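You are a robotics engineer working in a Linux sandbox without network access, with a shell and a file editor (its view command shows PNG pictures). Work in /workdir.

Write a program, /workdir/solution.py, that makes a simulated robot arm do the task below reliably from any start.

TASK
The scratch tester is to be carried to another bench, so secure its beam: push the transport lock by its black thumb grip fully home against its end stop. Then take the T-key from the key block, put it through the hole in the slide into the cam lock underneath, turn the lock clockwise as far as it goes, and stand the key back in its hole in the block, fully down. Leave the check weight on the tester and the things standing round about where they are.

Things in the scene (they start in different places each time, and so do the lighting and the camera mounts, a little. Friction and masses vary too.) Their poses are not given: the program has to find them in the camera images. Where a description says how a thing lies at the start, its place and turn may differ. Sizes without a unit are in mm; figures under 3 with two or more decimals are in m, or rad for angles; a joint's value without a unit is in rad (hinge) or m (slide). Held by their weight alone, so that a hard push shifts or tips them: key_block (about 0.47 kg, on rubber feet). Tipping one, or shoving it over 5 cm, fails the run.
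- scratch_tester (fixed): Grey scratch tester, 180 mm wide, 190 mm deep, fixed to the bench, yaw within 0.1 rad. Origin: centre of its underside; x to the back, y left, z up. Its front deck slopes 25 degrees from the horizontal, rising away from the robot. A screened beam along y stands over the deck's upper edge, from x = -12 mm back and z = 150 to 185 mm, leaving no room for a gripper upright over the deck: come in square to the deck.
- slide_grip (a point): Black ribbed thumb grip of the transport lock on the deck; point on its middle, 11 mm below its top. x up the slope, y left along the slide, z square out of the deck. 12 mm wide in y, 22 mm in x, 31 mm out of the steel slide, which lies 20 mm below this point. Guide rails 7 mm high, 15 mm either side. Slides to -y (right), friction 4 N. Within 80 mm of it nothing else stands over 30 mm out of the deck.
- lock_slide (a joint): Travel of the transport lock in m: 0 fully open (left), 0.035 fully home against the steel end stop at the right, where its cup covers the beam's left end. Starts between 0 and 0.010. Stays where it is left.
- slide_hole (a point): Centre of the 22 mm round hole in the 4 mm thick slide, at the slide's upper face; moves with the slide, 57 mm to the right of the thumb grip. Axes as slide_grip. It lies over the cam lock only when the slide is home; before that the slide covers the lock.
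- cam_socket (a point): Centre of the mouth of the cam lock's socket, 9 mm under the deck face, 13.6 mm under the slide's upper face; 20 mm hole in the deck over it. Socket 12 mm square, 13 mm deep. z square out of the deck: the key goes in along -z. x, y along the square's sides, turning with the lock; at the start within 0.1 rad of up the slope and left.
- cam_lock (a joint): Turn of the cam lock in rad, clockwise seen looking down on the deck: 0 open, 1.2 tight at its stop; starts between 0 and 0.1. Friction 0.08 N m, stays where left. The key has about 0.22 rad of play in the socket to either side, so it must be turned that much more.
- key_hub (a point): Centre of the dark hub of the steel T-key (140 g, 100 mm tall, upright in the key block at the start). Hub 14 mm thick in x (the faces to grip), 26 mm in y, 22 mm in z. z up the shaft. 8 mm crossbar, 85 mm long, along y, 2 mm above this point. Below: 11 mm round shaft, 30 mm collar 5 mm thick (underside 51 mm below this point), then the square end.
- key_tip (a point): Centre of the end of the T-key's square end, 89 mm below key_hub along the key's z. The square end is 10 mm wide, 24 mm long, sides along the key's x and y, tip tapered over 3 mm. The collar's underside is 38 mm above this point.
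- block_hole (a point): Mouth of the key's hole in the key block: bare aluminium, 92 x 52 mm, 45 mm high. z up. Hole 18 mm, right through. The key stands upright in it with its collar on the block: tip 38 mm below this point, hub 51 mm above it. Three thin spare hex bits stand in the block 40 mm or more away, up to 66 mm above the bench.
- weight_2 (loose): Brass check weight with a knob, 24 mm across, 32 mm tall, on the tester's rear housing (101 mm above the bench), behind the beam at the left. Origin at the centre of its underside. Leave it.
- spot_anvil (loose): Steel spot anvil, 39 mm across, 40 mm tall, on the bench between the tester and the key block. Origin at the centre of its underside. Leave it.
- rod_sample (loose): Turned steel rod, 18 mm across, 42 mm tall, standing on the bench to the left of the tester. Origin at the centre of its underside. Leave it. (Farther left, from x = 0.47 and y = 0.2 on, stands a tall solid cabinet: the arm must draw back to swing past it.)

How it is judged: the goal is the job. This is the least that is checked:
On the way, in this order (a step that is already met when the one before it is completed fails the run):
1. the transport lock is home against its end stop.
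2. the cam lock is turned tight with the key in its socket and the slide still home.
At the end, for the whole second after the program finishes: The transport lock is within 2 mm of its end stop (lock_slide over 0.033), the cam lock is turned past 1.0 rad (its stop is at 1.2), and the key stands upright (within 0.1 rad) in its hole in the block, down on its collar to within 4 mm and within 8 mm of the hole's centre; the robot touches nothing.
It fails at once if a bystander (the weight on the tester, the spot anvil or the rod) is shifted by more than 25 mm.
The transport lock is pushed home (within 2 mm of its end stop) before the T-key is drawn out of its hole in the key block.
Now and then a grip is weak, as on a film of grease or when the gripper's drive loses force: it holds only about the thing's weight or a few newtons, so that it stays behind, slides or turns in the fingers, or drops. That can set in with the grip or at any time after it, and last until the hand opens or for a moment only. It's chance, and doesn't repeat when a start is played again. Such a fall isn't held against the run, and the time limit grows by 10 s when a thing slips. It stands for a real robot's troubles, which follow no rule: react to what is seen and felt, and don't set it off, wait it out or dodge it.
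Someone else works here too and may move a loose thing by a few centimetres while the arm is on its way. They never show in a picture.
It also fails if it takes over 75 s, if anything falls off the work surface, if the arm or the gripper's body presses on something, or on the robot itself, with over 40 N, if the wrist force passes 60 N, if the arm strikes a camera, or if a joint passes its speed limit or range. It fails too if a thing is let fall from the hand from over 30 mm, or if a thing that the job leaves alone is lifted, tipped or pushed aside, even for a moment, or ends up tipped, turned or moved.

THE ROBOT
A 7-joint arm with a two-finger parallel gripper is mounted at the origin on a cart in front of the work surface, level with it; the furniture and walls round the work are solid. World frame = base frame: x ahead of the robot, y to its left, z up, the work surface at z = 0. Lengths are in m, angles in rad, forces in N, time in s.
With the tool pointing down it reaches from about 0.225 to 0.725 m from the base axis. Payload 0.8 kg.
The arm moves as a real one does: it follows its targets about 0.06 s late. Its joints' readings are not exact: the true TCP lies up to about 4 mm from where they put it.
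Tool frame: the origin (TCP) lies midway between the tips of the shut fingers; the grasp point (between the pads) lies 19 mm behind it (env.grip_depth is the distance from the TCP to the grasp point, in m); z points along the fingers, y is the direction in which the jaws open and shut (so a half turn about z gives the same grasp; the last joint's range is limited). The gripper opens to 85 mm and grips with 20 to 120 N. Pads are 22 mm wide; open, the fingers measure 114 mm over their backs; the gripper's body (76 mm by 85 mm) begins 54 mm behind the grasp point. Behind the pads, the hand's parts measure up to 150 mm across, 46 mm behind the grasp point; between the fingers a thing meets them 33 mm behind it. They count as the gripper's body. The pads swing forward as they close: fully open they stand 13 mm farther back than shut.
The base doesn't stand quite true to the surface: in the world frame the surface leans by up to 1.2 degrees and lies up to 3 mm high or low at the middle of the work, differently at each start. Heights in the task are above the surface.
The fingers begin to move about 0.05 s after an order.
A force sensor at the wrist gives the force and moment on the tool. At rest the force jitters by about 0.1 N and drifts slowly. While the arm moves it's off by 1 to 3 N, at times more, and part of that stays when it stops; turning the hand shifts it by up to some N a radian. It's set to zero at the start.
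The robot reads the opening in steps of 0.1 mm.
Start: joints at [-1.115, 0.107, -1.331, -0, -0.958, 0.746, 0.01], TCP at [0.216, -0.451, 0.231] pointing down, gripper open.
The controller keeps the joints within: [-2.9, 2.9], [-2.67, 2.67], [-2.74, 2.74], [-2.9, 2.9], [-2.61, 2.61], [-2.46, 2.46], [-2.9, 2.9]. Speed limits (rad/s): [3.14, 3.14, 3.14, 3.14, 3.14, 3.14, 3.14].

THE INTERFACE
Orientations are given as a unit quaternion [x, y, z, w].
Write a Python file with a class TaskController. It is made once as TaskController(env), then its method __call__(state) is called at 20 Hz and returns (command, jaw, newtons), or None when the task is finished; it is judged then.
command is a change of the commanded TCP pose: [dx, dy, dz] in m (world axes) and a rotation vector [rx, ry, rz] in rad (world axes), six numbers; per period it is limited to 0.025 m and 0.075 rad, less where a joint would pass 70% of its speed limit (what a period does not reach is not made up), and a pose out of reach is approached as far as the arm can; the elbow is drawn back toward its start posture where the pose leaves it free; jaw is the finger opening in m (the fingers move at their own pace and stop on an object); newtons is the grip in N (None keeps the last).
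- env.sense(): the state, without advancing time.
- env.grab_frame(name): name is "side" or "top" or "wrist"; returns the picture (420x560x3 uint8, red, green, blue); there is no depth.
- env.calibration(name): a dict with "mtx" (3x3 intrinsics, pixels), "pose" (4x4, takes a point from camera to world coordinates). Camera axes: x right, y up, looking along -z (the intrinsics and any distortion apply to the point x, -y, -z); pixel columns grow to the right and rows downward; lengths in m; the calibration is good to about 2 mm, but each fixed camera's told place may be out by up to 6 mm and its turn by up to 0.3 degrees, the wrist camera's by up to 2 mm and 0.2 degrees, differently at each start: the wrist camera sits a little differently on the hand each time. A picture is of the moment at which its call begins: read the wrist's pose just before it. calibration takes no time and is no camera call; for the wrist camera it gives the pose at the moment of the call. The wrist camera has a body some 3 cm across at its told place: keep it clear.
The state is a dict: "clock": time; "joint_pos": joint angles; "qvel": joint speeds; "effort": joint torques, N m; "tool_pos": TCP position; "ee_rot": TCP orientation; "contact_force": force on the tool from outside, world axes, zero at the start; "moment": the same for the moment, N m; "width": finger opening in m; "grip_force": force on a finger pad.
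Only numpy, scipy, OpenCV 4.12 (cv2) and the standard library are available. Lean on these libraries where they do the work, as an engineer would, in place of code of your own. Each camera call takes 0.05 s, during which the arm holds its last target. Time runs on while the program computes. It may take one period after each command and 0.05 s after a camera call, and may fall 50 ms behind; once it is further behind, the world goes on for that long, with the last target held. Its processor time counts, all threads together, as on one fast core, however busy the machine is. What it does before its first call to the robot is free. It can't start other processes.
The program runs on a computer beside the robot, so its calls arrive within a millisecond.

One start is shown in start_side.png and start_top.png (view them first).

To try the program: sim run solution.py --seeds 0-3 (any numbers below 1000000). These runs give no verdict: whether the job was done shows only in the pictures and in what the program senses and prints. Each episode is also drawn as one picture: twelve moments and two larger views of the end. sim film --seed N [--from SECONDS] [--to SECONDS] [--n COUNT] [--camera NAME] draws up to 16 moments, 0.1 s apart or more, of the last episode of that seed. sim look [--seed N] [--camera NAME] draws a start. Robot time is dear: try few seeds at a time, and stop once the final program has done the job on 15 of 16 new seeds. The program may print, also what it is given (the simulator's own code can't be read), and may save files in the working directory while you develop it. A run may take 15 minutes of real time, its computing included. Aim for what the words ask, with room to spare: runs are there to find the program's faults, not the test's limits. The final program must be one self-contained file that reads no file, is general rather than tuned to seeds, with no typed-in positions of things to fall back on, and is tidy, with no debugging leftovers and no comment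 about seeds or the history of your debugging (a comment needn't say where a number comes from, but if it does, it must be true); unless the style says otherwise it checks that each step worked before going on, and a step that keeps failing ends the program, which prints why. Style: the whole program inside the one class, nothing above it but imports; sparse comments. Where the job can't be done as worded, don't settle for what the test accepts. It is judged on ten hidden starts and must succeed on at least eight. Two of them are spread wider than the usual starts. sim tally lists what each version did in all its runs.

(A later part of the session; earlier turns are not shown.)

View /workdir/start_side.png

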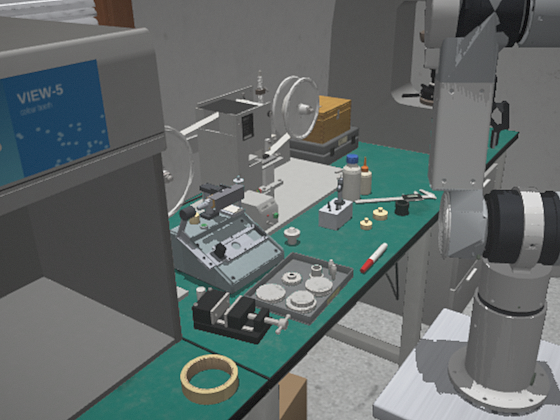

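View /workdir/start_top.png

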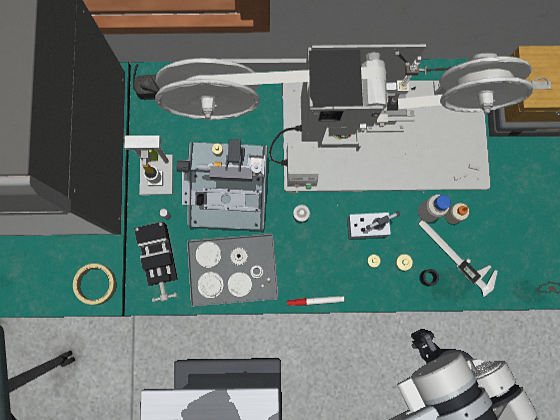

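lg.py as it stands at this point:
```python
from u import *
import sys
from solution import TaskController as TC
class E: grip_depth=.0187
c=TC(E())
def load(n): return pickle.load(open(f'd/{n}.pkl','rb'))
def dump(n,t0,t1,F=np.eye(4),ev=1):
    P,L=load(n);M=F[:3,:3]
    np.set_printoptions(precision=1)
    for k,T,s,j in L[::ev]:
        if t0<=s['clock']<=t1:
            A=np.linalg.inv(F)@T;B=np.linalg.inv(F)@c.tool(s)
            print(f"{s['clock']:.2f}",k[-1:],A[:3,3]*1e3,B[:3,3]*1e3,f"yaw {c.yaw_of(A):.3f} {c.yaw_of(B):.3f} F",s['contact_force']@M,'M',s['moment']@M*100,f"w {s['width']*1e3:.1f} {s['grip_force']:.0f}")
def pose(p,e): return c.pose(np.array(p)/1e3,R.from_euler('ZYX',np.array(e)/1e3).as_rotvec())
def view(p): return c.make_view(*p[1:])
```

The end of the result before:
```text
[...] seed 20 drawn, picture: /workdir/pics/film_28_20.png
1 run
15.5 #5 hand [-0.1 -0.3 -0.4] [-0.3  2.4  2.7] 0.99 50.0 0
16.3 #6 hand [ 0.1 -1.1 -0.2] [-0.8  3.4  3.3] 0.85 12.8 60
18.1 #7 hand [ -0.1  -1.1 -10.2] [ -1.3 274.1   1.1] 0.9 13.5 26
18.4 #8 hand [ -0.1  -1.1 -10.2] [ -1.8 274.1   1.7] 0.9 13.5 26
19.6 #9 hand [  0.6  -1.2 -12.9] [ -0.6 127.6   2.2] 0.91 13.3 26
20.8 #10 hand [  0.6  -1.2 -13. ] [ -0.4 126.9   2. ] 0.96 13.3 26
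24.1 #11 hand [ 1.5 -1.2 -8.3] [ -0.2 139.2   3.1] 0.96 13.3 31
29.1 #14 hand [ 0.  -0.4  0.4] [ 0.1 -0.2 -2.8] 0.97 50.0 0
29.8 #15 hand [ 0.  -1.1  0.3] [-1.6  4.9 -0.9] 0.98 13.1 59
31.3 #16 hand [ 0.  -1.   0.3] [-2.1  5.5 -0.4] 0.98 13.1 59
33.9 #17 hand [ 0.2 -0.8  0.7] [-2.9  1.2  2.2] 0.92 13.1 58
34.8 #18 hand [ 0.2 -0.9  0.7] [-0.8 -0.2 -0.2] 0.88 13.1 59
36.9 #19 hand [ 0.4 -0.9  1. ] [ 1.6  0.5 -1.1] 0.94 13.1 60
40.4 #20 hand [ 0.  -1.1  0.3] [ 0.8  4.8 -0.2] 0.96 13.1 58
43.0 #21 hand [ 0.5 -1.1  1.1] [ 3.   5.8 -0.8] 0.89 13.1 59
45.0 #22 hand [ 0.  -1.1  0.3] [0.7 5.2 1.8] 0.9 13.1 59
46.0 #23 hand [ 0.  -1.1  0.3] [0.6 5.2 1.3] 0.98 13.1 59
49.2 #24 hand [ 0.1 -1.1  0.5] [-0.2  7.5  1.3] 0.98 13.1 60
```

```bash
cd /workdir; for s in $(seq 28 59); do sim look --seed $s --camera top >/dev/null; done; cat > t7.py <<'E'
from lg import *
import glob,re
o=pickle.load(open('d/p0.pkl','rb'));wr=TC.within_reach;rows=[]
for i in [1,2,3,4]+list(range(7,63)):
    im=cv2.imread(f'pics/look_{i}.png')[...,::-1].copy();v=c.make_view(o['top'][0],im,c.tool(o['st']),.085)
    c.within_reach=wr;ctr=np.array([.567,-.139,.045])
    d,s=c.spot_deck(v);b,s2=c.spot_block(v,ctr,.48);bc=c.place(b,c.BLOCK_CENTRE)
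    c.within_reach=lambda p:wr(p)&(np.linalg.norm(p[...,:2]-d[:2,3]-(0,.057),axis=-1)>.03);d2,t=c.spot_deck(v)
    c.within_reach=lambda p:wr(p)&(np.linalg.norm(p-bc,axis=-1)>.06);b2,t2=c.spot_block(v,ctr,.48)
    rows.append((s,t,s/t,s2,t2,s2/t2,*d[:2,3],*bc[:2],*b2[:2,3]))
rows=np.array(rows);print(rows.min(0));print(rows.max(0));print(rows[np.argsort(rows[:,5])[:4]]);print(rows[np.argsort(rows[:,2])[:4]])
for f in sorted(glob.glob('d/r*.txt')):
    P,L=load(f[2:-4]);b,_=c.spot_block(view(P[0]),ctr,.48) if not setattr(c,'within_reach',wr) else 0
    X=[c.place(b,c.BLOCK_CENTRE)]
    for l in open(f):
        if l.split()[2]=='block' and 'None' not in l:
            x=np.array(re.findall(r'-?\d+\.\d*',l.split('block')[1])[:6],float);X.append(c.place(pose(x[:3],x[3:]),c.BLOCK_CENTRE))
    print(f,np.round(np.linalg.norm(np.diff(X,axis=0)[:,:2],axis=1)*1e3))
E
python3 t7.py
```

```bash
cd /workdir; cat solution.py
```

```text
[ 0.023   0.0089  1.462   0.4823  0.3428  1.2045  0.5702 -0.0595  0.384  -0.421   0.3852 -0.5247]
[ 0.0732  0.0188  5.5291  0.7905  0.4808  1.7696  0.6522  0.0063  0.564  -0.211   0.695   0.2956]
[[ 0.0467  0.0111  4.2276  0.4982  0.4136  1.2045  0.6034 -0.0323  0.525  -0.349   0.654   0.172 ]
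 [ 0.0581  0.0144  4.0334  0.6118  0.4601  1.3296  0.6345 -0.0353  0.516  -0.256   0.648   0.151 ]
 [ 0.0358  0.0138  2.5888  0.5351  0.3983  1.3435  0.6303 -0.0377  0.471  -0.232   0.651   0.163 ]
 [ 0.0546  0.0129  4.225   0.6461  0.4808  1.3438  0.6141 -0.0367  0.414  -0.382   0.615   0.151 ]]
[[ 0.023   0.0157  1.462   0.6577  0.4111  1.5996  0.6317 -0.003   0.48   -0.31    0.6334  0.1808]
 [ 0.0358  0.0138  2.5888  0.5351  0.3983  1.3435  0.6303 -0.0377  0.471  -0.232   0.651   0.163 ]
 [ 0.0377  0.0143  2.6358  0.6246  0.4215  1.482   0.6294 -0.01    0.555  -0.253   0.695   0.167 ]
 [ 0.0378  0.0134  2.8183  0.7177  0.4579  1.5673  0.6317  0.0063  0.45   -0.271   0.651   0.193 ]]
d/r2245875.txt [4. 1. 1. 0. 0.]
d/r2245883.txt [6. 0. 0. 0. 0.]
d/r2245900.txt [3. 0. 0. 0. 0.]
d/r2246055.txt [9. 0. 0. 0. 0. 0. 0.]
d/r2246267.txt [2. 0. 0. 0. 0.]
d/r2246278.txt [10.  1.  0.  0.  0.]
d/r2246370.txt [4. 1. 0. 1. 1. 1. 0. 0.]
d/r2246406.txt [7. 1. 1. 0. 0.]
d/r2249184.txt [7. 0. 0. 0. 0.]
d/r2249856.txt [7. 0. 3. 5. 0. 0. 0. 0.]
d/r2250582.txt [9. 0.]
d/r2250765.txt [5. 0. 1. 0. 0.]
d/r2250895.txt [6. 0. 1. 3. 0.]
d/r2251833.txt [8. 1.]
d/r2251980.txt [9. 1. 0. 0. 0. 0. 0.]
d/r2253626.txt [3. 0. 0. 0. 0. 0. 0. 0. 0.]
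d/r2253643.txt [9. 1. 0. 0. 0. 0. 0. 0.]
```

```text
from functools import reduce
from itertools import combinations, product
from types import SimpleNamespace

import cv2
import numpy as np
from scipy.optimize import least_squares
from scipy.spatial.transform import Rotation


class TaskController:
    # Deck frame: x up the slope, y left, z out of the deck; origin on the slide's
    # centre line, midway across the tester, level with the heads of the deck screws.
    SLOPE = np.radians(25)
    DECK_HEIGHT = 0.068
    SCREWS = np.array([(x, y, 0) for x in (0.0495, -0.0595) for y in (0.071, -0.071)]
                      + [(x, y, 0.005) for x in (0.0215, -0.0215) for y in (0.045, -0.0055, -0.072)])
    SOCKET = np.array([0, -0.0303, -0.015])
    SOCKET_DEPTH = 0.013
    GRIP_HOME = np.array([0, 0.0267, 0.0186])
    SLIDE_SCREWS_HOME = np.array([(x, 0.0605, 0.009) for x in (0.01, -0.01)])

    # Block frame: origin at the mouth of the hole, x along the block, away from the bits.
    BLOCK_HEIGHT = 0.045
    BLOCK_CENTRE = np.array([-0.02, 0, 0])
    BITS = np.array([(-0.038, 0.012, 0), (-0.038, -0.012, 0), (-0.054, 0, 0)])

    # Key frame: origin at the hub, x along the crossbar, z up the shaft.
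    TIP, COLLAR = 0.089, 0.051
    BALLS = np.array([(0.037, 0, 0.002), (-0.037, 0, 0.002)])
    RING = np.array([(np.cos(a), np.sin(a), 0) for a in np.arange(12) * np.pi / 6])

    GRIP_NEWTONS = 60
    JAW_OPEN = 0.05
    TRAVEL_HEIGHT = 0.18
    KEY_PLAY = 0.22
    LOCK_STOP = 1.2

    class Setback(Exception):
        """A step with the key went wrong in a way that may be put right."""

    def __init__(self, env):
        self.env = env
        self.build_models()
        self.good_grasp = self.pose((0, 0, -env.grip_depth - 0.001), (np.pi, 0, 0))
        self.jaw = 0.085
        self.state = self.target = self.deck = self.block = None
        self.grasp = None  # pose of the key in the tool frame while it is held
        self.regrip = False  # the key is to be stood in the block and gripped afresh
        self.holder = "block"  # the hole the key stands in, if any
        self.lock_turn = 0.05
        self.locked = False
        self.steps = self.run()

    def __call__(self, state):
        self.state = state
        try:
            return next(self.steps), self.jaw, self.GRIP_NEWTONS
        except StopIteration:
            return None
        except RuntimeError as reason:
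            print(f"Stopped: {reason}")
            return None

    def build_models(self):
        def box(x, y, z):
            return np.array(list(product(x, y, z)))

        def rod(radius, ends, sides=28):
            turns = np.linspace(0, 2 * np.pi, sides, endpoint=False)
            return np.array([(radius * np.sin(a), radius * np.cos(a), z) for a in turns for z in ends])

        ball = np.vstack([rod(0.0055 * np.cos(a), [0.0055 * np.sin(a)]) for a in np.linspace(-1.5, 1.5, 17)])
        hub = np.vstack([box(*np.outer((0.013, 0.007, 0.011) - 0.0015 * row, (-1, 1))) for row in 1 - np.eye(3)])
        collar = rod(0.015, (-0.046, -self.COLLAR), 14)
        bars = [rod(0.004, (s * 0.013, s * 0.033))[:, ::-1] + (0, 0, 0.002) for s in (1, -1)]
        # Each part is convex; the dark ones give the outline, the bright ones only hide it.
        self.key_model = SimpleNamespace(traced=[ball + self.BALLS[0], ball + self.BALLS[1], hub, collar],
                                         hiding=bars + [rod(0.0055, (-0.011, -0.046))], field="pale")
        self.block_model = SimpleNamespace(
            traced=[box((-0.066, 0.026), (-0.026, 0.026), (0, -self.BLOCK_HEIGHT))], hiding=[], field="green")
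        self.hand_parts = [box((-0.012, 0.012), (0, 0.014), (-0.038, 0.001)),
                           box((-0.016, 0.016), (0.004, 0.03), (-0.06, -0.018)),
                           box((-0.019, 0.019), (0, 0.03), (-0.08, -0.05)),
                           box((-0.016, 0.016), (-0.04, 0.04), (-0.1, -0.068))]

    # ---------------------------------------------------------------- geometry

    @staticmethod
    def pose(position=(0, 0, 0), turn=(0, 0, 0)):
        matrix = np.eye(4)
        matrix[:3, :3] = Rotation.from_rotvec(turn).as_matrix()
        matrix[:3, 3] = position
        return matrix

    @staticmethod
    def place(pose, points):
        return np.asarray(points) @ np.swapaxes(pose[..., :3, :3], -1, -2) + (
            pose[:3, 3] if pose.ndim == 2 else pose[:, None, :3, 3])

    @staticmethod
    def turn_of(pose):
        return Rotation.from_matrix(pose[:3, :3]).as_rotvec()

    @staticmethod
    def yaw_of(pose):
        return np.arctan2(pose[1, 0], pose[0, 0])

    def shifted(self, poses, xs, ys, zs=(0,)):
        shifts = np.array(list(product(xs, ys, zs)))
        result = np.repeat(np.array(poses), len(shifts), axis=0)
        result[:, :3, 3] += np.tile(shifts, (len(poses), 1))
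        return result

    # ------------------------------------------------------------------ vision

    def make_view(self, calibration, picture, tool, width):
        rgb = picture.astype(np.float32)
        red, green = rgb[..., 0], rgb[..., 1]
        grey = cv2.cvtColor(rgb, cv2.COLOR_RGB2GRAY)
        mat = np.clip(2.2 * (green - red) / (green + red + 20), 0, 1)
        shade = np.log(grey + 10)
        view = SimpleNamespace(mtx=calibration["mtx"], camera=calibration["pose"], tool=tool, width=width,
                               rgb=rgb, grey=grey, shade=shade, green=mat, pale=shade + mat)
        hand = np.zeros(grey.shape, np.uint8)
        for part, side in product(self.hand_parts, (1, -1)):
            corners = self.project(view, self.place(tool, (part + (0, width / 2, 0)) * (1, side, 1)))
            cv2.fillConvexPoly(hand, cv2.convexHull(corners.astype(np.int32)), 1)
        view.hand = hand > 0
        return view

    @staticmethod
    def project(view, points):
        local = (points - view.camera[:3, 3]) @ view.camera[:3, :3]
        depth = np.maximum(-local[..., 2:], 1e-3)
        return local[..., :2] / depth * (view.mtx[0, 0], -view.mtx[1, 1]) + view.mtx[:2, 2]

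    @staticmethod
    def on_level(view, pixel, height):
        ray = view.camera[:3, :3] @ (np.linalg.solve(view.mtx, (*pixel, 1)) * (1, -1, -1))
        return view.camera[:3, 3] + ray * (height - view.camera[2, 3]) / ray[2]

    @staticmethod
    def sample(image, pixels):
        return cv2.remap(image, pixels.astype(np.float32), None, cv2.INTER_LINEAR,
                         borderMode=cv2.BORDER_REPLICATE)

    def in_pixels(self, view, point, length):
        return length * view.mtx[0, 0] / np.linalg.norm(point - view.camera[:3, 3], axis=-1, keepdims=point.ndim > 1)

    @staticmethod
    def dark_spots(image, radius, blur):
        """How much darker each pixel is than everything on a ring round it."""
        radius = int(round(radius))
        ring = cv2.circle(np.zeros((2 * radius + 1,) * 2, np.uint8), (radius, radius), radius, 1)
        smooth = cv2.GaussianBlur(image, (0, 0), blur)
        return np.maximum(cv2.erode(smooth, ring) - smooth, 0)

    def best_pose(self, view, image, points, poses):
        scores = self.sample(image, self.project(view, self.place(poses, points))).mean(axis=1)
        return poses[scores.argmax()], scores.max()

    def adjust(self, pose, prior, spread, errors):
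        """Robust least-squares pose, held to the prior by `spread` (m and rad, its own axes)."""
        spread = np.asarray(spread)
        offset = np.linalg.inv(prior) @ pose
        start = np.r_[offset[:3, 3], self.turn_of(offset)] / spread

        def at(step):
            return prior @ self.pose(*np.split((start + step) * spread, 2))

        def residuals(step):
            error = errors(at(step)) / 0.5
            return np.r_[np.sign(error) * np.sqrt(np.log1p(error ** 2)), start + step]

        return at(least_squares(residuals, np.zeros(6), ftol=1e-3, max_nfev=12).x)

    def deck_at(self, position, yaw):
        return self.pose(position, (0, 0, yaw)) @ self.pose(turn=(0, -self.SLOPE, 0))

    def spot_deck(self, view):
        """Rough deck pose from the top camera: a black blob with the screw pattern round it."""
        blobs = self.dark_spots(view.shade, 8, 1.5)
        screws = cv2.GaussianBlur(np.minimum(self.dark_spots(view.shade, 2, 0.5), 0.25), (0, 0), 0.8)
        rows, columns = np.nonzero((blobs == cv2.dilate(blobs, np.ones((9, 9)))) & (blobs > 0.25))
        found = []
        for pixel in zip(columns, rows):
            grip = self.on_level(view, pixel, self.DECK_HEIGHT + 0.018)
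            if self.within_reach(grip):
                turned = [self.deck_at(grip + (0.008, -0.057, -0.018), a) for a in np.linspace(-0.2, 0.2, 17)]
                steps = np.arange(-0.014, 0.0141, 0.0014)
                found.append(self.best_pose(view, screws, self.SCREWS, self.shifted(turned, steps, steps)))
        return max(found, key=lambda item: item[1], default=(None, 0))

    @staticmethod
    def within_reach(point):
        return (point[..., 0] > 0.3) & (np.hypot(point[..., 0], point[..., 1]) < 0.78)

    def screw_map(self, view, deck):
        scale = self.in_pixels(view, deck[:3, 3], 0.001)
        return self.dark_spots(view.shade, 3.5 * scale, 0.8 * scale)

    def fit_deck(self, view, guess, doubt):
        """Deck pose from its screws in a wrist picture, or None."""
        spots = self.screw_map(view, guess)
        steps = np.arange(-doubt, doubt + 1e-6, 0.002)
        turned = [self.pose(guess[:3, 3], (0, 0, a)) @ self.pose(turn=self.turn_of(guess))
                  for a in np.linspace(-4, 4, 7) * doubt]
        wide = cv2.GaussianBlur(cv2.dilate(np.minimum(spots, 0.4), np.ones((3, 3))), (0, 0), 1.5)
        deck, _ = self.best_pose(view, wide, self.SCREWS, self.shifted(turned, steps, steps, steps[::3]))
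        prior = self.deck_at(deck[:3, 3], self.yaw_of(deck))
        rows, columns = np.nonzero((spots == cv2.dilate(spots, np.ones((5, 5)))) & (spots > 0.15))
        if len(rows) < 6:
            return None
        peaks = np.c_[columns, rows]
        for gate in (6, 2.5):
            gaps = np.linalg.norm(self.project(view, self.place(deck, self.SCREWS))[:, None] - peaks, axis=2)
            seen = gaps.min(axis=1) < gate
            if seen.sum() < 6:
                return None
            patches = peaks[gaps.argmin(axis=1)[seen], None] + np.array(list(product(range(-2, 3), repeat=2)))
            weights = self.sample(spots, patches)
            weights = np.maximum(weights - 0.5 * weights.max(axis=1, keepdims=True), 0)[..., None]
            centres = (patches * weights).sum(axis=1) / weights.sum(axis=1)
            deck = self.adjust(deck, prior, (0.02, 0.02, 0.02, 0.01, 0.01, 0.1), lambda pose: (
                self.project(view, self.place(pose, self.SCREWS[seen])) - centres).ravel())
        return deck

    def slide_gap(self, view, deck):
        """How far the slide stands from home, by its two screws and its black grip."""
        gaps = np.arange(-0.004, 0.041, 0.0002)
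        poses = np.array([deck @ self.pose((0, gap, 0)) for gap in gaps])
        grip = self.GRIP_HOME + [(x, y, 0.008) for x in (-0.006, 0.006) for y in (-0.003, 0.003)]
        screws = self.sample(self.screw_map(view, deck), self.project(view, self.place(poses, self.SLIDE_SCREWS_HOME)))
        black = self.sample(view.shade, self.project(view, self.place(poses, grip))).mean(axis=1)
        return gaps[np.argmax(screws.mean(axis=1) - np.maximum(black - black.min() - 0.3, 0))]

    def outline(self, view, model, pose):
        """Visible silhouette points of a model (in its own frame) and their outward image normals."""
        parts = [self.place(pose, part) for part in model.traced + model.hiding]
        pixels = [self.project(view, part).astype(np.float32) for part in parts]
        hulls = [cv2.convexHull(part, returnPoints=False)[:, 0] for part in pixels]
        labels = np.full(view.grey.shape, -1, np.int16)
        for i in np.argsort([-np.linalg.norm(part.mean(axis=0) - view.camera[:3, 3]) for part in parts]):
            cv2.fillConvexPoly(labels, np.round(pixels[i][hulls[i]]).astype(np.int32), int(i))
        labels[view.hand] = -2

        def label(at):
            return cv2.remap(labels, at[None].astype(np.float32), None, cv2.INTER_NEAREST, borderValue=-2)[0]

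        points, normals = [], []
        for i, part in enumerate(model.traced):
            loop = np.r_[hulls[i], hulls[i][0]]
            sides = np.diff(pixels[i][loop], axis=0)
            arc = np.r_[0, np.cumsum(np.linalg.norm(sides, axis=1))]
            stops = np.linspace(0, arc[-1], int(np.clip(arc[-1] / 2.5, 8, 150)) + 2)[1:-1]
            point = np.stack([np.interp(stops, arc, axis) for axis in part[loop].T], axis=1)
            normal = sides[np.searchsorted(arc, stops) - 1][:, ::-1] * (1, -1)
            normal /= np.linalg.norm(normal, axis=1, keepdims=True)
            pixel = self.project(view, self.place(pose, point))
            beyond = label(pixel + 2 * normal)
            rounded = len(part) > 100
            keep = (label(pixel - 1.5 * normal) == i) & (
                (beyond == -1) | ((beyond >= len(model.traced)) & (not rounded)))
            points.append(point[keep])
            normals.append(normal[keep])
        return np.vstack(points), np.vstack(normals)

    def find_edges(self, view, model, pose, reach):
        """Outline points, normals, and the signed distance to the picture's edge (nan if none)."""
        points, normals = self.outline(view, model, pose)
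        if not len(points):
            return points, normals, np.zeros(0)
        pixels = self.project(view, self.place(pose, points))

        def across(image, offsets):
            return self.sample(image, pixels[:, None] + offsets[..., None] * normals[:, None])

        offsets = np.arange(-reach, reach + 0.1, 0.5)
        field = getattr(view, model.field)
        rise = across(field, offsets + 1.25) - across(field, offsets - 1.25)
        rough = offsets[np.argmax(rise * (1 - 0.3 * np.abs(offsets) / reach), axis=1)]
        colours = across(view.rgb, rough[:, None] + np.linspace(-2, 2, 9))
        colours -= colours[:, :1]
        share = (colours * colours[:, -1:]).sum(axis=2) / ((colours[:, -1:] ** 2).sum(axis=2) + 1e-6)
        exact = rough + 2.25 - 0.5 * np.clip(share, 0, 1).sum(axis=1)
        return points, normals, np.where(rise.max(axis=1) > 0.17, exact, np.nan)

    def fit_outline(self, view, model, guess, spread, reaches=(7, 4, 2)):
        """Pose that lays the model's outline on the picture's edges, and the share that matches."""
        pose = guess
        for reach in reaches:
            points, normals, gaps = self.find_edges(view, model, pose, reach)
            found = np.isfinite(gaps)
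            if found.sum() < 12:
                return pose, 0.0
            points, normals = points[found], normals[found]
            edges = self.project(view, self.place(pose, points)) + gaps[found, None] * normals
            pose = self.adjust(pose, guess, spread, lambda trial: (
                (self.project(view, self.place(trial, points)) - edges) * normals).sum(axis=1) * 2 / reach)
< truncated lines 301-613 >
...holder = "socket"
        yield from self.let_go()
        yield from self.resync()

    def let_go(self):
        yield self.aim(self.tool())
        yield from self.wait(3)
        self.grasp, self.regrip = None, False
        yield from self.set_jaw(self.JAW_OPEN if self.holder else self.state["width"] + 0.008)
        yield from self.move(self.backed(0.06), speed=0.15)

    def survey_deck(self, doubt):
        """Refresh the deck's pose; returns the picture it was taken from."""
        for nudge in (0.015, -0.03, 0):
            view = self.look()
            deck = self.fit_deck(view, self.deck, doubt)
            if deck is not None:
                self.deck = deck
                return view
            yield from self.move(self.target @ self.pose((-0.005, nudge, -0.01)))
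        raise RuntimeError("the deck's screws can't be made out")

    def push_slide_home(self):
        self.jaw = 0
        yield from self.move(self.facing(self.deck, (-0.04, 0, 0.11)))
        yield from self.resync()
        gap = self.slide_gap((yield from self.survey_deck(0.018)), self.deck)
        beside = self.GRIP_HOME[1] + gap + 0.028
        yield from self.move(self.facing(self.deck, (0, beside, 0.055)))
        yield from self.move(self.facing(self.deck, (0, beside, 0.015)), speed=0.08, limit=8)
        stopped = yield from self.creep(-self.deck[:3, 1], gap + 0.035, 12, step=0.0012)
        yield from self.wait(3)
        beside = self.place(np.linalg.inv(self.deck), self.state["tool_pos"])[1] + 0.005
        yield from self.move(self.facing(self.deck, (0, beside, 0.015)))
        yield from self.move(self.facing(self.deck, (0, beside, 0.09)), self.facing(self.deck, (-0.04, 0, 0.11)))
        gap = self.slide_gap((yield from self.survey_deck(0.006)), self.deck)
        if not stopped or gap > 0.0015:
            raise self.Setback("the slide is not against its stop")

    def survey_block(self):
        """Refresh the block's pose; returns the picture it was taken from."""
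        for nudge in ((-0.02, 0.01, -0.03), (-0.02, -0.01, -0.04), None):
            view = self.look()
            block = self.fit_block(view, self.block)
            if block is not None:
                self.block = block
                return view
            if nudge:
                yield from self.move(self.target @ self.pose(nudge))
        raise self.Setback("the key block can't be made out")

    def travel(self, goal, until=None):
        """Move to a goal, rising over the things on the bench if it is far."""
        change = self.change(self.target, goal)
        if np.linalg.norm(change[:2]) < 0.06 and np.linalg.norm(change[3:5]) < 0.3:
            return (yield from self.move(goal, until=until))
        ends = [self.target.copy(), goal.copy()]
        for end in ends:
            end[2, 3] = max(end[2, 3], self.TRAVEL_HEIGHT)
        return (yield from self.move(*ends, goal, until=until))

    def find_key(self):
        """Find the key where it was left, and line the open hand up over it."""
        self.jaw = self.JAW_OPEN
        if self.holder == "socket":
            yield from self.travel(self.facing(self.socket(), (-0.015, 0, 0.14), -self.lock_turn))
        else:
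            centre = self.pose(self.place(self.block, self.BLOCK_CENTRE))
            yield from self.travel(self.facing(centre, (0, 0, 0.135), self.handy(self.yaw_of(self.block))))
        for _ in range(5):
            if self.holder == "socket":
                key = self.key_in_socket(self.look())
            else:
                key = self.key_in_block((yield from self.survey_block()))
            if key is None:
                self.holder = None
                raise self.Setback("the key is not in the hole it was left in")
            if self.holder == "block":
                key = key @ self.pose(turn=(0, 0, self.handy(self.yaw_of(key)) - self.yaw_of(key)))
            above = key @ self.pose((0, 0, 0.05)) @ np.linalg.inv(self.good_grasp)
            error = self.change(self.target, above)
            if np.linalg.norm(error[:3]) < 0.005 and np.linalg.norm(error[3:]) < 0.05:
                return key
            yield from self.move(above)
        raise self.Setback("the key is not seen twice in the same place")

    def stands_home(self, key):
        if key is None:
            return False
        seen = np.linalg.inv(self.block) @ key
        return np.linalg.norm(seen[:2, 3]) < 0.006 and seen[2, 3] < self.COLLAR + 0.003 and seen[2, 2] > np.cos(0.07)

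    def grip_key(self, key):
        yield from self.move(key @ np.linalg.inv(self.good_grasp), speed=0.1, limit=8)
        grasp = self.key_in_hand(self.look(), self.good_grasp)
        if grasp is None or np.linalg.norm(grasp[:3, 3] - self.good_grasp[:3, 3]) > 0.006:
            raise self.Setback("the key is not between the fingers")
        yield from self.close_on(grasp)

    def close_on(self, grasp):
        yield from self.set_jaw(0.02)
        for width in (0.018, 0.016, 0.014, 0.012, 0.01, 0, 0, 0, 0):
            self.jaw = width
            yield np.zeros(6)
        if self.state["width"] > 0.016:
            raise self.Setback("the fingers caught the key askew")
        self.grasp = grasp
        self.check_key()

    def check_key(self, view=None):
        """Measure how the key sits in the fingers."""
        grasp = self.key_in_hand(view or self.look(), self.grasp) if self.pads_apart() else None
        if grasp is None:
            raise self.Setback("the key has slipped from the fingers")
        self.grasp = grasp

    def has_moved(self, since, length, angle):
        change = self.change(since, self.grasp)
        return abs(change[2]) > length or np.linalg.norm(change[3:]) > angle

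    def draw_key(self):
        if self.grip_is_weak() or self.has_moved(self.good_grasp, 0.007, 0.15):
            raise self.Setback("the grip is not sound enough to lift the key")
        before, holder = self.grasp, self.holder
        axis = (self.socket() if holder == "socket" else self.block)[:3, 2]
        yield from self.move(self.pose(axis * 0.055) @ self.target, speed=0.08, limit=10, until=self.grip_is_weak)
        self.check_key()
        self.holder = None
        if self.grip_is_weak() or self.has_moved(before, 0.002, 0.04):
            self.regrip = True
            raise self.Setback("the grip gave as the key was drawn")

    def is_crooked(self):
        return self.has_moved(self.good_grasp, 0.012, 0.15)

    def demand_sound_grip(self, view=None):
        self.check_key(view)
        if self.grip_is_weak() or self.is_crooked():
            self.regrip = True
            raise self.Setback("the grip gave on the way to the lock")

    def insert_key(self):
        while (yield from self.travel(self.holding(self.socket(), 0.045, 0, (-0.025, 0)), self.grip_is_weak)):
            self.demand_sound_grip()
        self.demand_sound_grip((yield from self.survey_deck(0.006)))
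        socket, yaw = self.socket(), -self.lock_turn
        yield from self.move(self.holding(socket, 0.026, yaw))
        for offset in ((0, 0), (0, 0), (-0.0018, 0), (0.0018, 0), (0, 0.0018), (0, -0.0018)):
            self.demand_sound_grip()
            yield from self.move(self.holding(socket, 0.004, yaw, offset), speed=0.06, limit=8)
            yield from self.creep(-socket[:3, 2], self.SOCKET_DEPTH + 0.011, 4)
            yield from self.wait(2)
            self.check_key()
            if self.tip_is_in(socket, self.SOCKET_DEPTH - 0.004):
                self.holder = "socket"
                return
            yield from self.move(self.pose(socket[:3, 2] * 0.005) @ self.tool())
        raise self.Setback("the key won't go into the socket")

    def turn_key(self):
        """Turn clockwise, giving way sideways, until the moment rises clear of the lock's friction."""
        socket = self.socket()
        tip, yaw = self.key_in(socket)
        height, turn, tight = tip[2] + 0.0007, -yaw, self.LOCK_STOP + self.KEY_PLAY
        centre = np.zeros(2)
        yield from self.move(self.holding(socket, height, yaw))
        rest, width = self.state["moment"] @ socket[:3, 2], self.state["width"]
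        friction, moments, reached = 0.08, [0.0], turn
        while reached < tight or min(moments[-2:]) < friction + 0.045:
            turn += 0.04 if turn < self.LOCK_STOP + 0.1 else 0.015
            yield self.aim(self.holding(socket, height, -turn, centre))
            tip, yaw = self.key_in(socket)
            centre += 0.1 * (tip[:2] - centre)
            reached = -yaw
            moments.append(self.state["moment"] @ socket[:3, 2] - rest)
            if reached < tight and len(moments) > 12:
                friction = max(0.05, np.median(moments[-9:]))
            if abs(self.state["width"] - width) > 0.0025 or reached > tight + 0.35 or moments[-1] > 0.3:
                self.lock_turn = np.clip(reached - 0.3, self.lock_turn, self.LOCK_STOP)
                yield from self.move(self.holding(socket, height, -self.lock_turn, centre))
                raise self.Setback("the key does not carry the lock to its stop")
        self.lock_turn = self.LOCK_STOP
        yield from self.wait(3)
        self.check_key()
        self.locked = self.tip_is_in(socket, 0.007)
        yield from self.move(self.holding(socket, height, -self.lock_turn, centre))
        if not self.locked:
            raise self.Setback("the key rode up out of the socket")

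    def stow_key(self):
        yaw = self.handy(self.yaw_of(self.block))
        if self.is_crooked() or np.linalg.norm(self.key_in(self.block_hole())[0][:2]) > 0.02:
            yield from self.travel(self.facing(self.block_hole(), (0, 0, 0.15 + self.grasp[2, 3]), yaw))
        else:
            yaw = self.key_in(self.block_hole())[1]
        self.check_key((yield from self.survey_block()))
        for _ in range(4):
            yield from self.move(self.holding(self.block_hole(), 0.028, yaw))
            # A hand that leans to keep a crooked key plumb hides the block from the camera.
            self.check_key(None if self.is_crooked() else (yield from self.survey_block()))
            if np.linalg.norm(self.key_in(self.block_hole())[0][:2]) < 0.004:
                break
        yield from self.move(self.holding(self.block_hole(), 0.004, yaw), speed=0.06, limit=8)
        yield from self.set_key_down()

    def set_key_down(self):
        """Lower the key in the block's hole until its collar bears, and let go."""
        hole, depth = self.block_hole(), self.TIP - self.COLLAR
        yield from self.creep(-hole[:3, 2], self.key_in(hole)[0][2] + depth + 0.007, 4, step=0.0012)
        yield from self.wait(2)
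        view = self.look()
        self.check_key(view)
        _, match = self.fit_outline(view, self.block_model, self.block, (0.002,) * 3 + (0.005,) * 3, (4, 2))
        if (match < 0.3 and not self.is_crooked()) or not self.tip_is_in(hole, depth - 0.005):
            yield from self.move(self.pose((0, 0, 0.035 - self.key_in(hole)[0][2])) @ self.tool(), speed=0.08)
            raise self.Setback("the key won't go down into the block")
        self.holder = "block"
        yield from self.let_go()

    def upright_over(self, point, height, back=0.0):
        """Hand pointing down with its last joint in mid-range, `back` short of a point."""
        bearing = np.arctan2(point[1], point[0])
        return self.facing(self.pose((*point[:2], height), (0, 0, bearing)), (-back, 0, 0))

    def search_for_key(self):
        self.jaw = self.JAW_OPEN
        front = self.place(self.deck, (-0.08, -0.03, 0))
        block = self.block[:3, 3]
        for point in (self.target[:3, 3], (front + block) / 2, front, block):
            yield from self.travel(self.upright_over(point, 0.21, 0.04))
            key = self.key_anywhere(self.look())
            if key is not None:
                return key
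        raise RuntimeError("the key has fallen and can't be found")

    def shaft_grip(self, key):
        """Tool pose that pinches a lying key's shaft, leaning toward the hub."""
        shaft, point = key[:3, 2], self.place(key, (0, 0, -0.03))
        bearing = np.arctan2(point[1], point[0])
        swing = (np.arctan2(shaft[1], shaft[0]) - bearing + np.pi) % (2 * np.pi) - np.pi
        lean = np.clip(0.43 - np.arcsin(shaft[2]), -0.3, 0.65)
        frame = self.pose(point, (0, 0, bearing + np.clip(swing, -2.78, 2.78))) @ self.pose(turn=(0, lean, 0))
        return self.facing(frame, (0, 0, -0.004))

    def pick_up_fallen_key(self):
        key = yield from self.search_for_key()
        for name, hole in (("block", self.block_hole()), ("socket", self.socket())):
            if self.tip_is_in(hole, 0.004, key):
                self.holder = name
                return
        askew = abs(self.shaft_grip(key)[:3, 1] @ key[:3, 2])
        self.jaw = 0.02 + 0.05 * askew
        yield from self.travel(self.shaft_grip(key) @ self.pose((0, 0, -0.06)))
        yield from self.resync()
        key, match = self.fit_outline(self.look(), self.key_model, key, (0.008,) * 3 + (0.1,) * 3, (12, 7, 4, 2))
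        if match < 0.5:
            raise self.Setback("the fallen key is not where it was seen")
        grip = self.shaft_grip(key)
        yield from self.move(grip @ self.pose((0, 0, -0.035)))
        yield from self.move(grip @ self.pose((0, 0, -0.008)), speed=0.05, limit=6)
        if (yield from self.creep(grip[:3, 2], 0.013, 3)):
            yield from self.move(self.pose((0, 0, 0.002)) @ self.tool())
        yield from self.close_on(np.linalg.inv(self.tool()) @ key)
        self.regrip = True
        yield from self.move(self.pose((0, 0, 0.06)) @ self.target, speed=0.15)

    def stand_key_up(self):
        """Stand a key held by its shaft in the block, coming in low across the block's width."""
        yield from self.travel(self.upright_over(self.target[:3, 3], self.TRAVEL_HEIGHT))
        heading = self.handy(self.yaw_of(self.block) + np.pi / 2, -0.3)
        before_block = self.facing(self.block_hole() @ self.pose(turn=(0, 0, heading)), (-0.09, 0, 0.135))
        yield from self.move(before_block)
        yield from self.resync()
        self.check_key((yield from self.survey_block()))
        hole = self.block_hole()
        fingers = self.holding(hole, 0, 0)[:3, 2]
        yaw = heading - np.arctan2(fingers[1], fingers[0])
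        yield from self.move(self.holding(hole, 0.07, yaw), self.holding(hole, 0.03, yaw), spin=0.8)
        self.check_key()
        for offset in ((0, 0), (0.004, 0), (-0.004, 0), (0, 0.004), (0, -0.004)):
            yield from self.move(self.holding(hole, 0.006, yaw, offset), speed=0.06, limit=8)
            if not (yield from self.creep(-hole[:3, 2], 0.016, 4)):
                break
        else:
            raise self.Setback("the key won't go into the block")
        yield from self.set_key_down()
        yield from self.move(before_block, spin=0.8)
        yield from self.resync()
```

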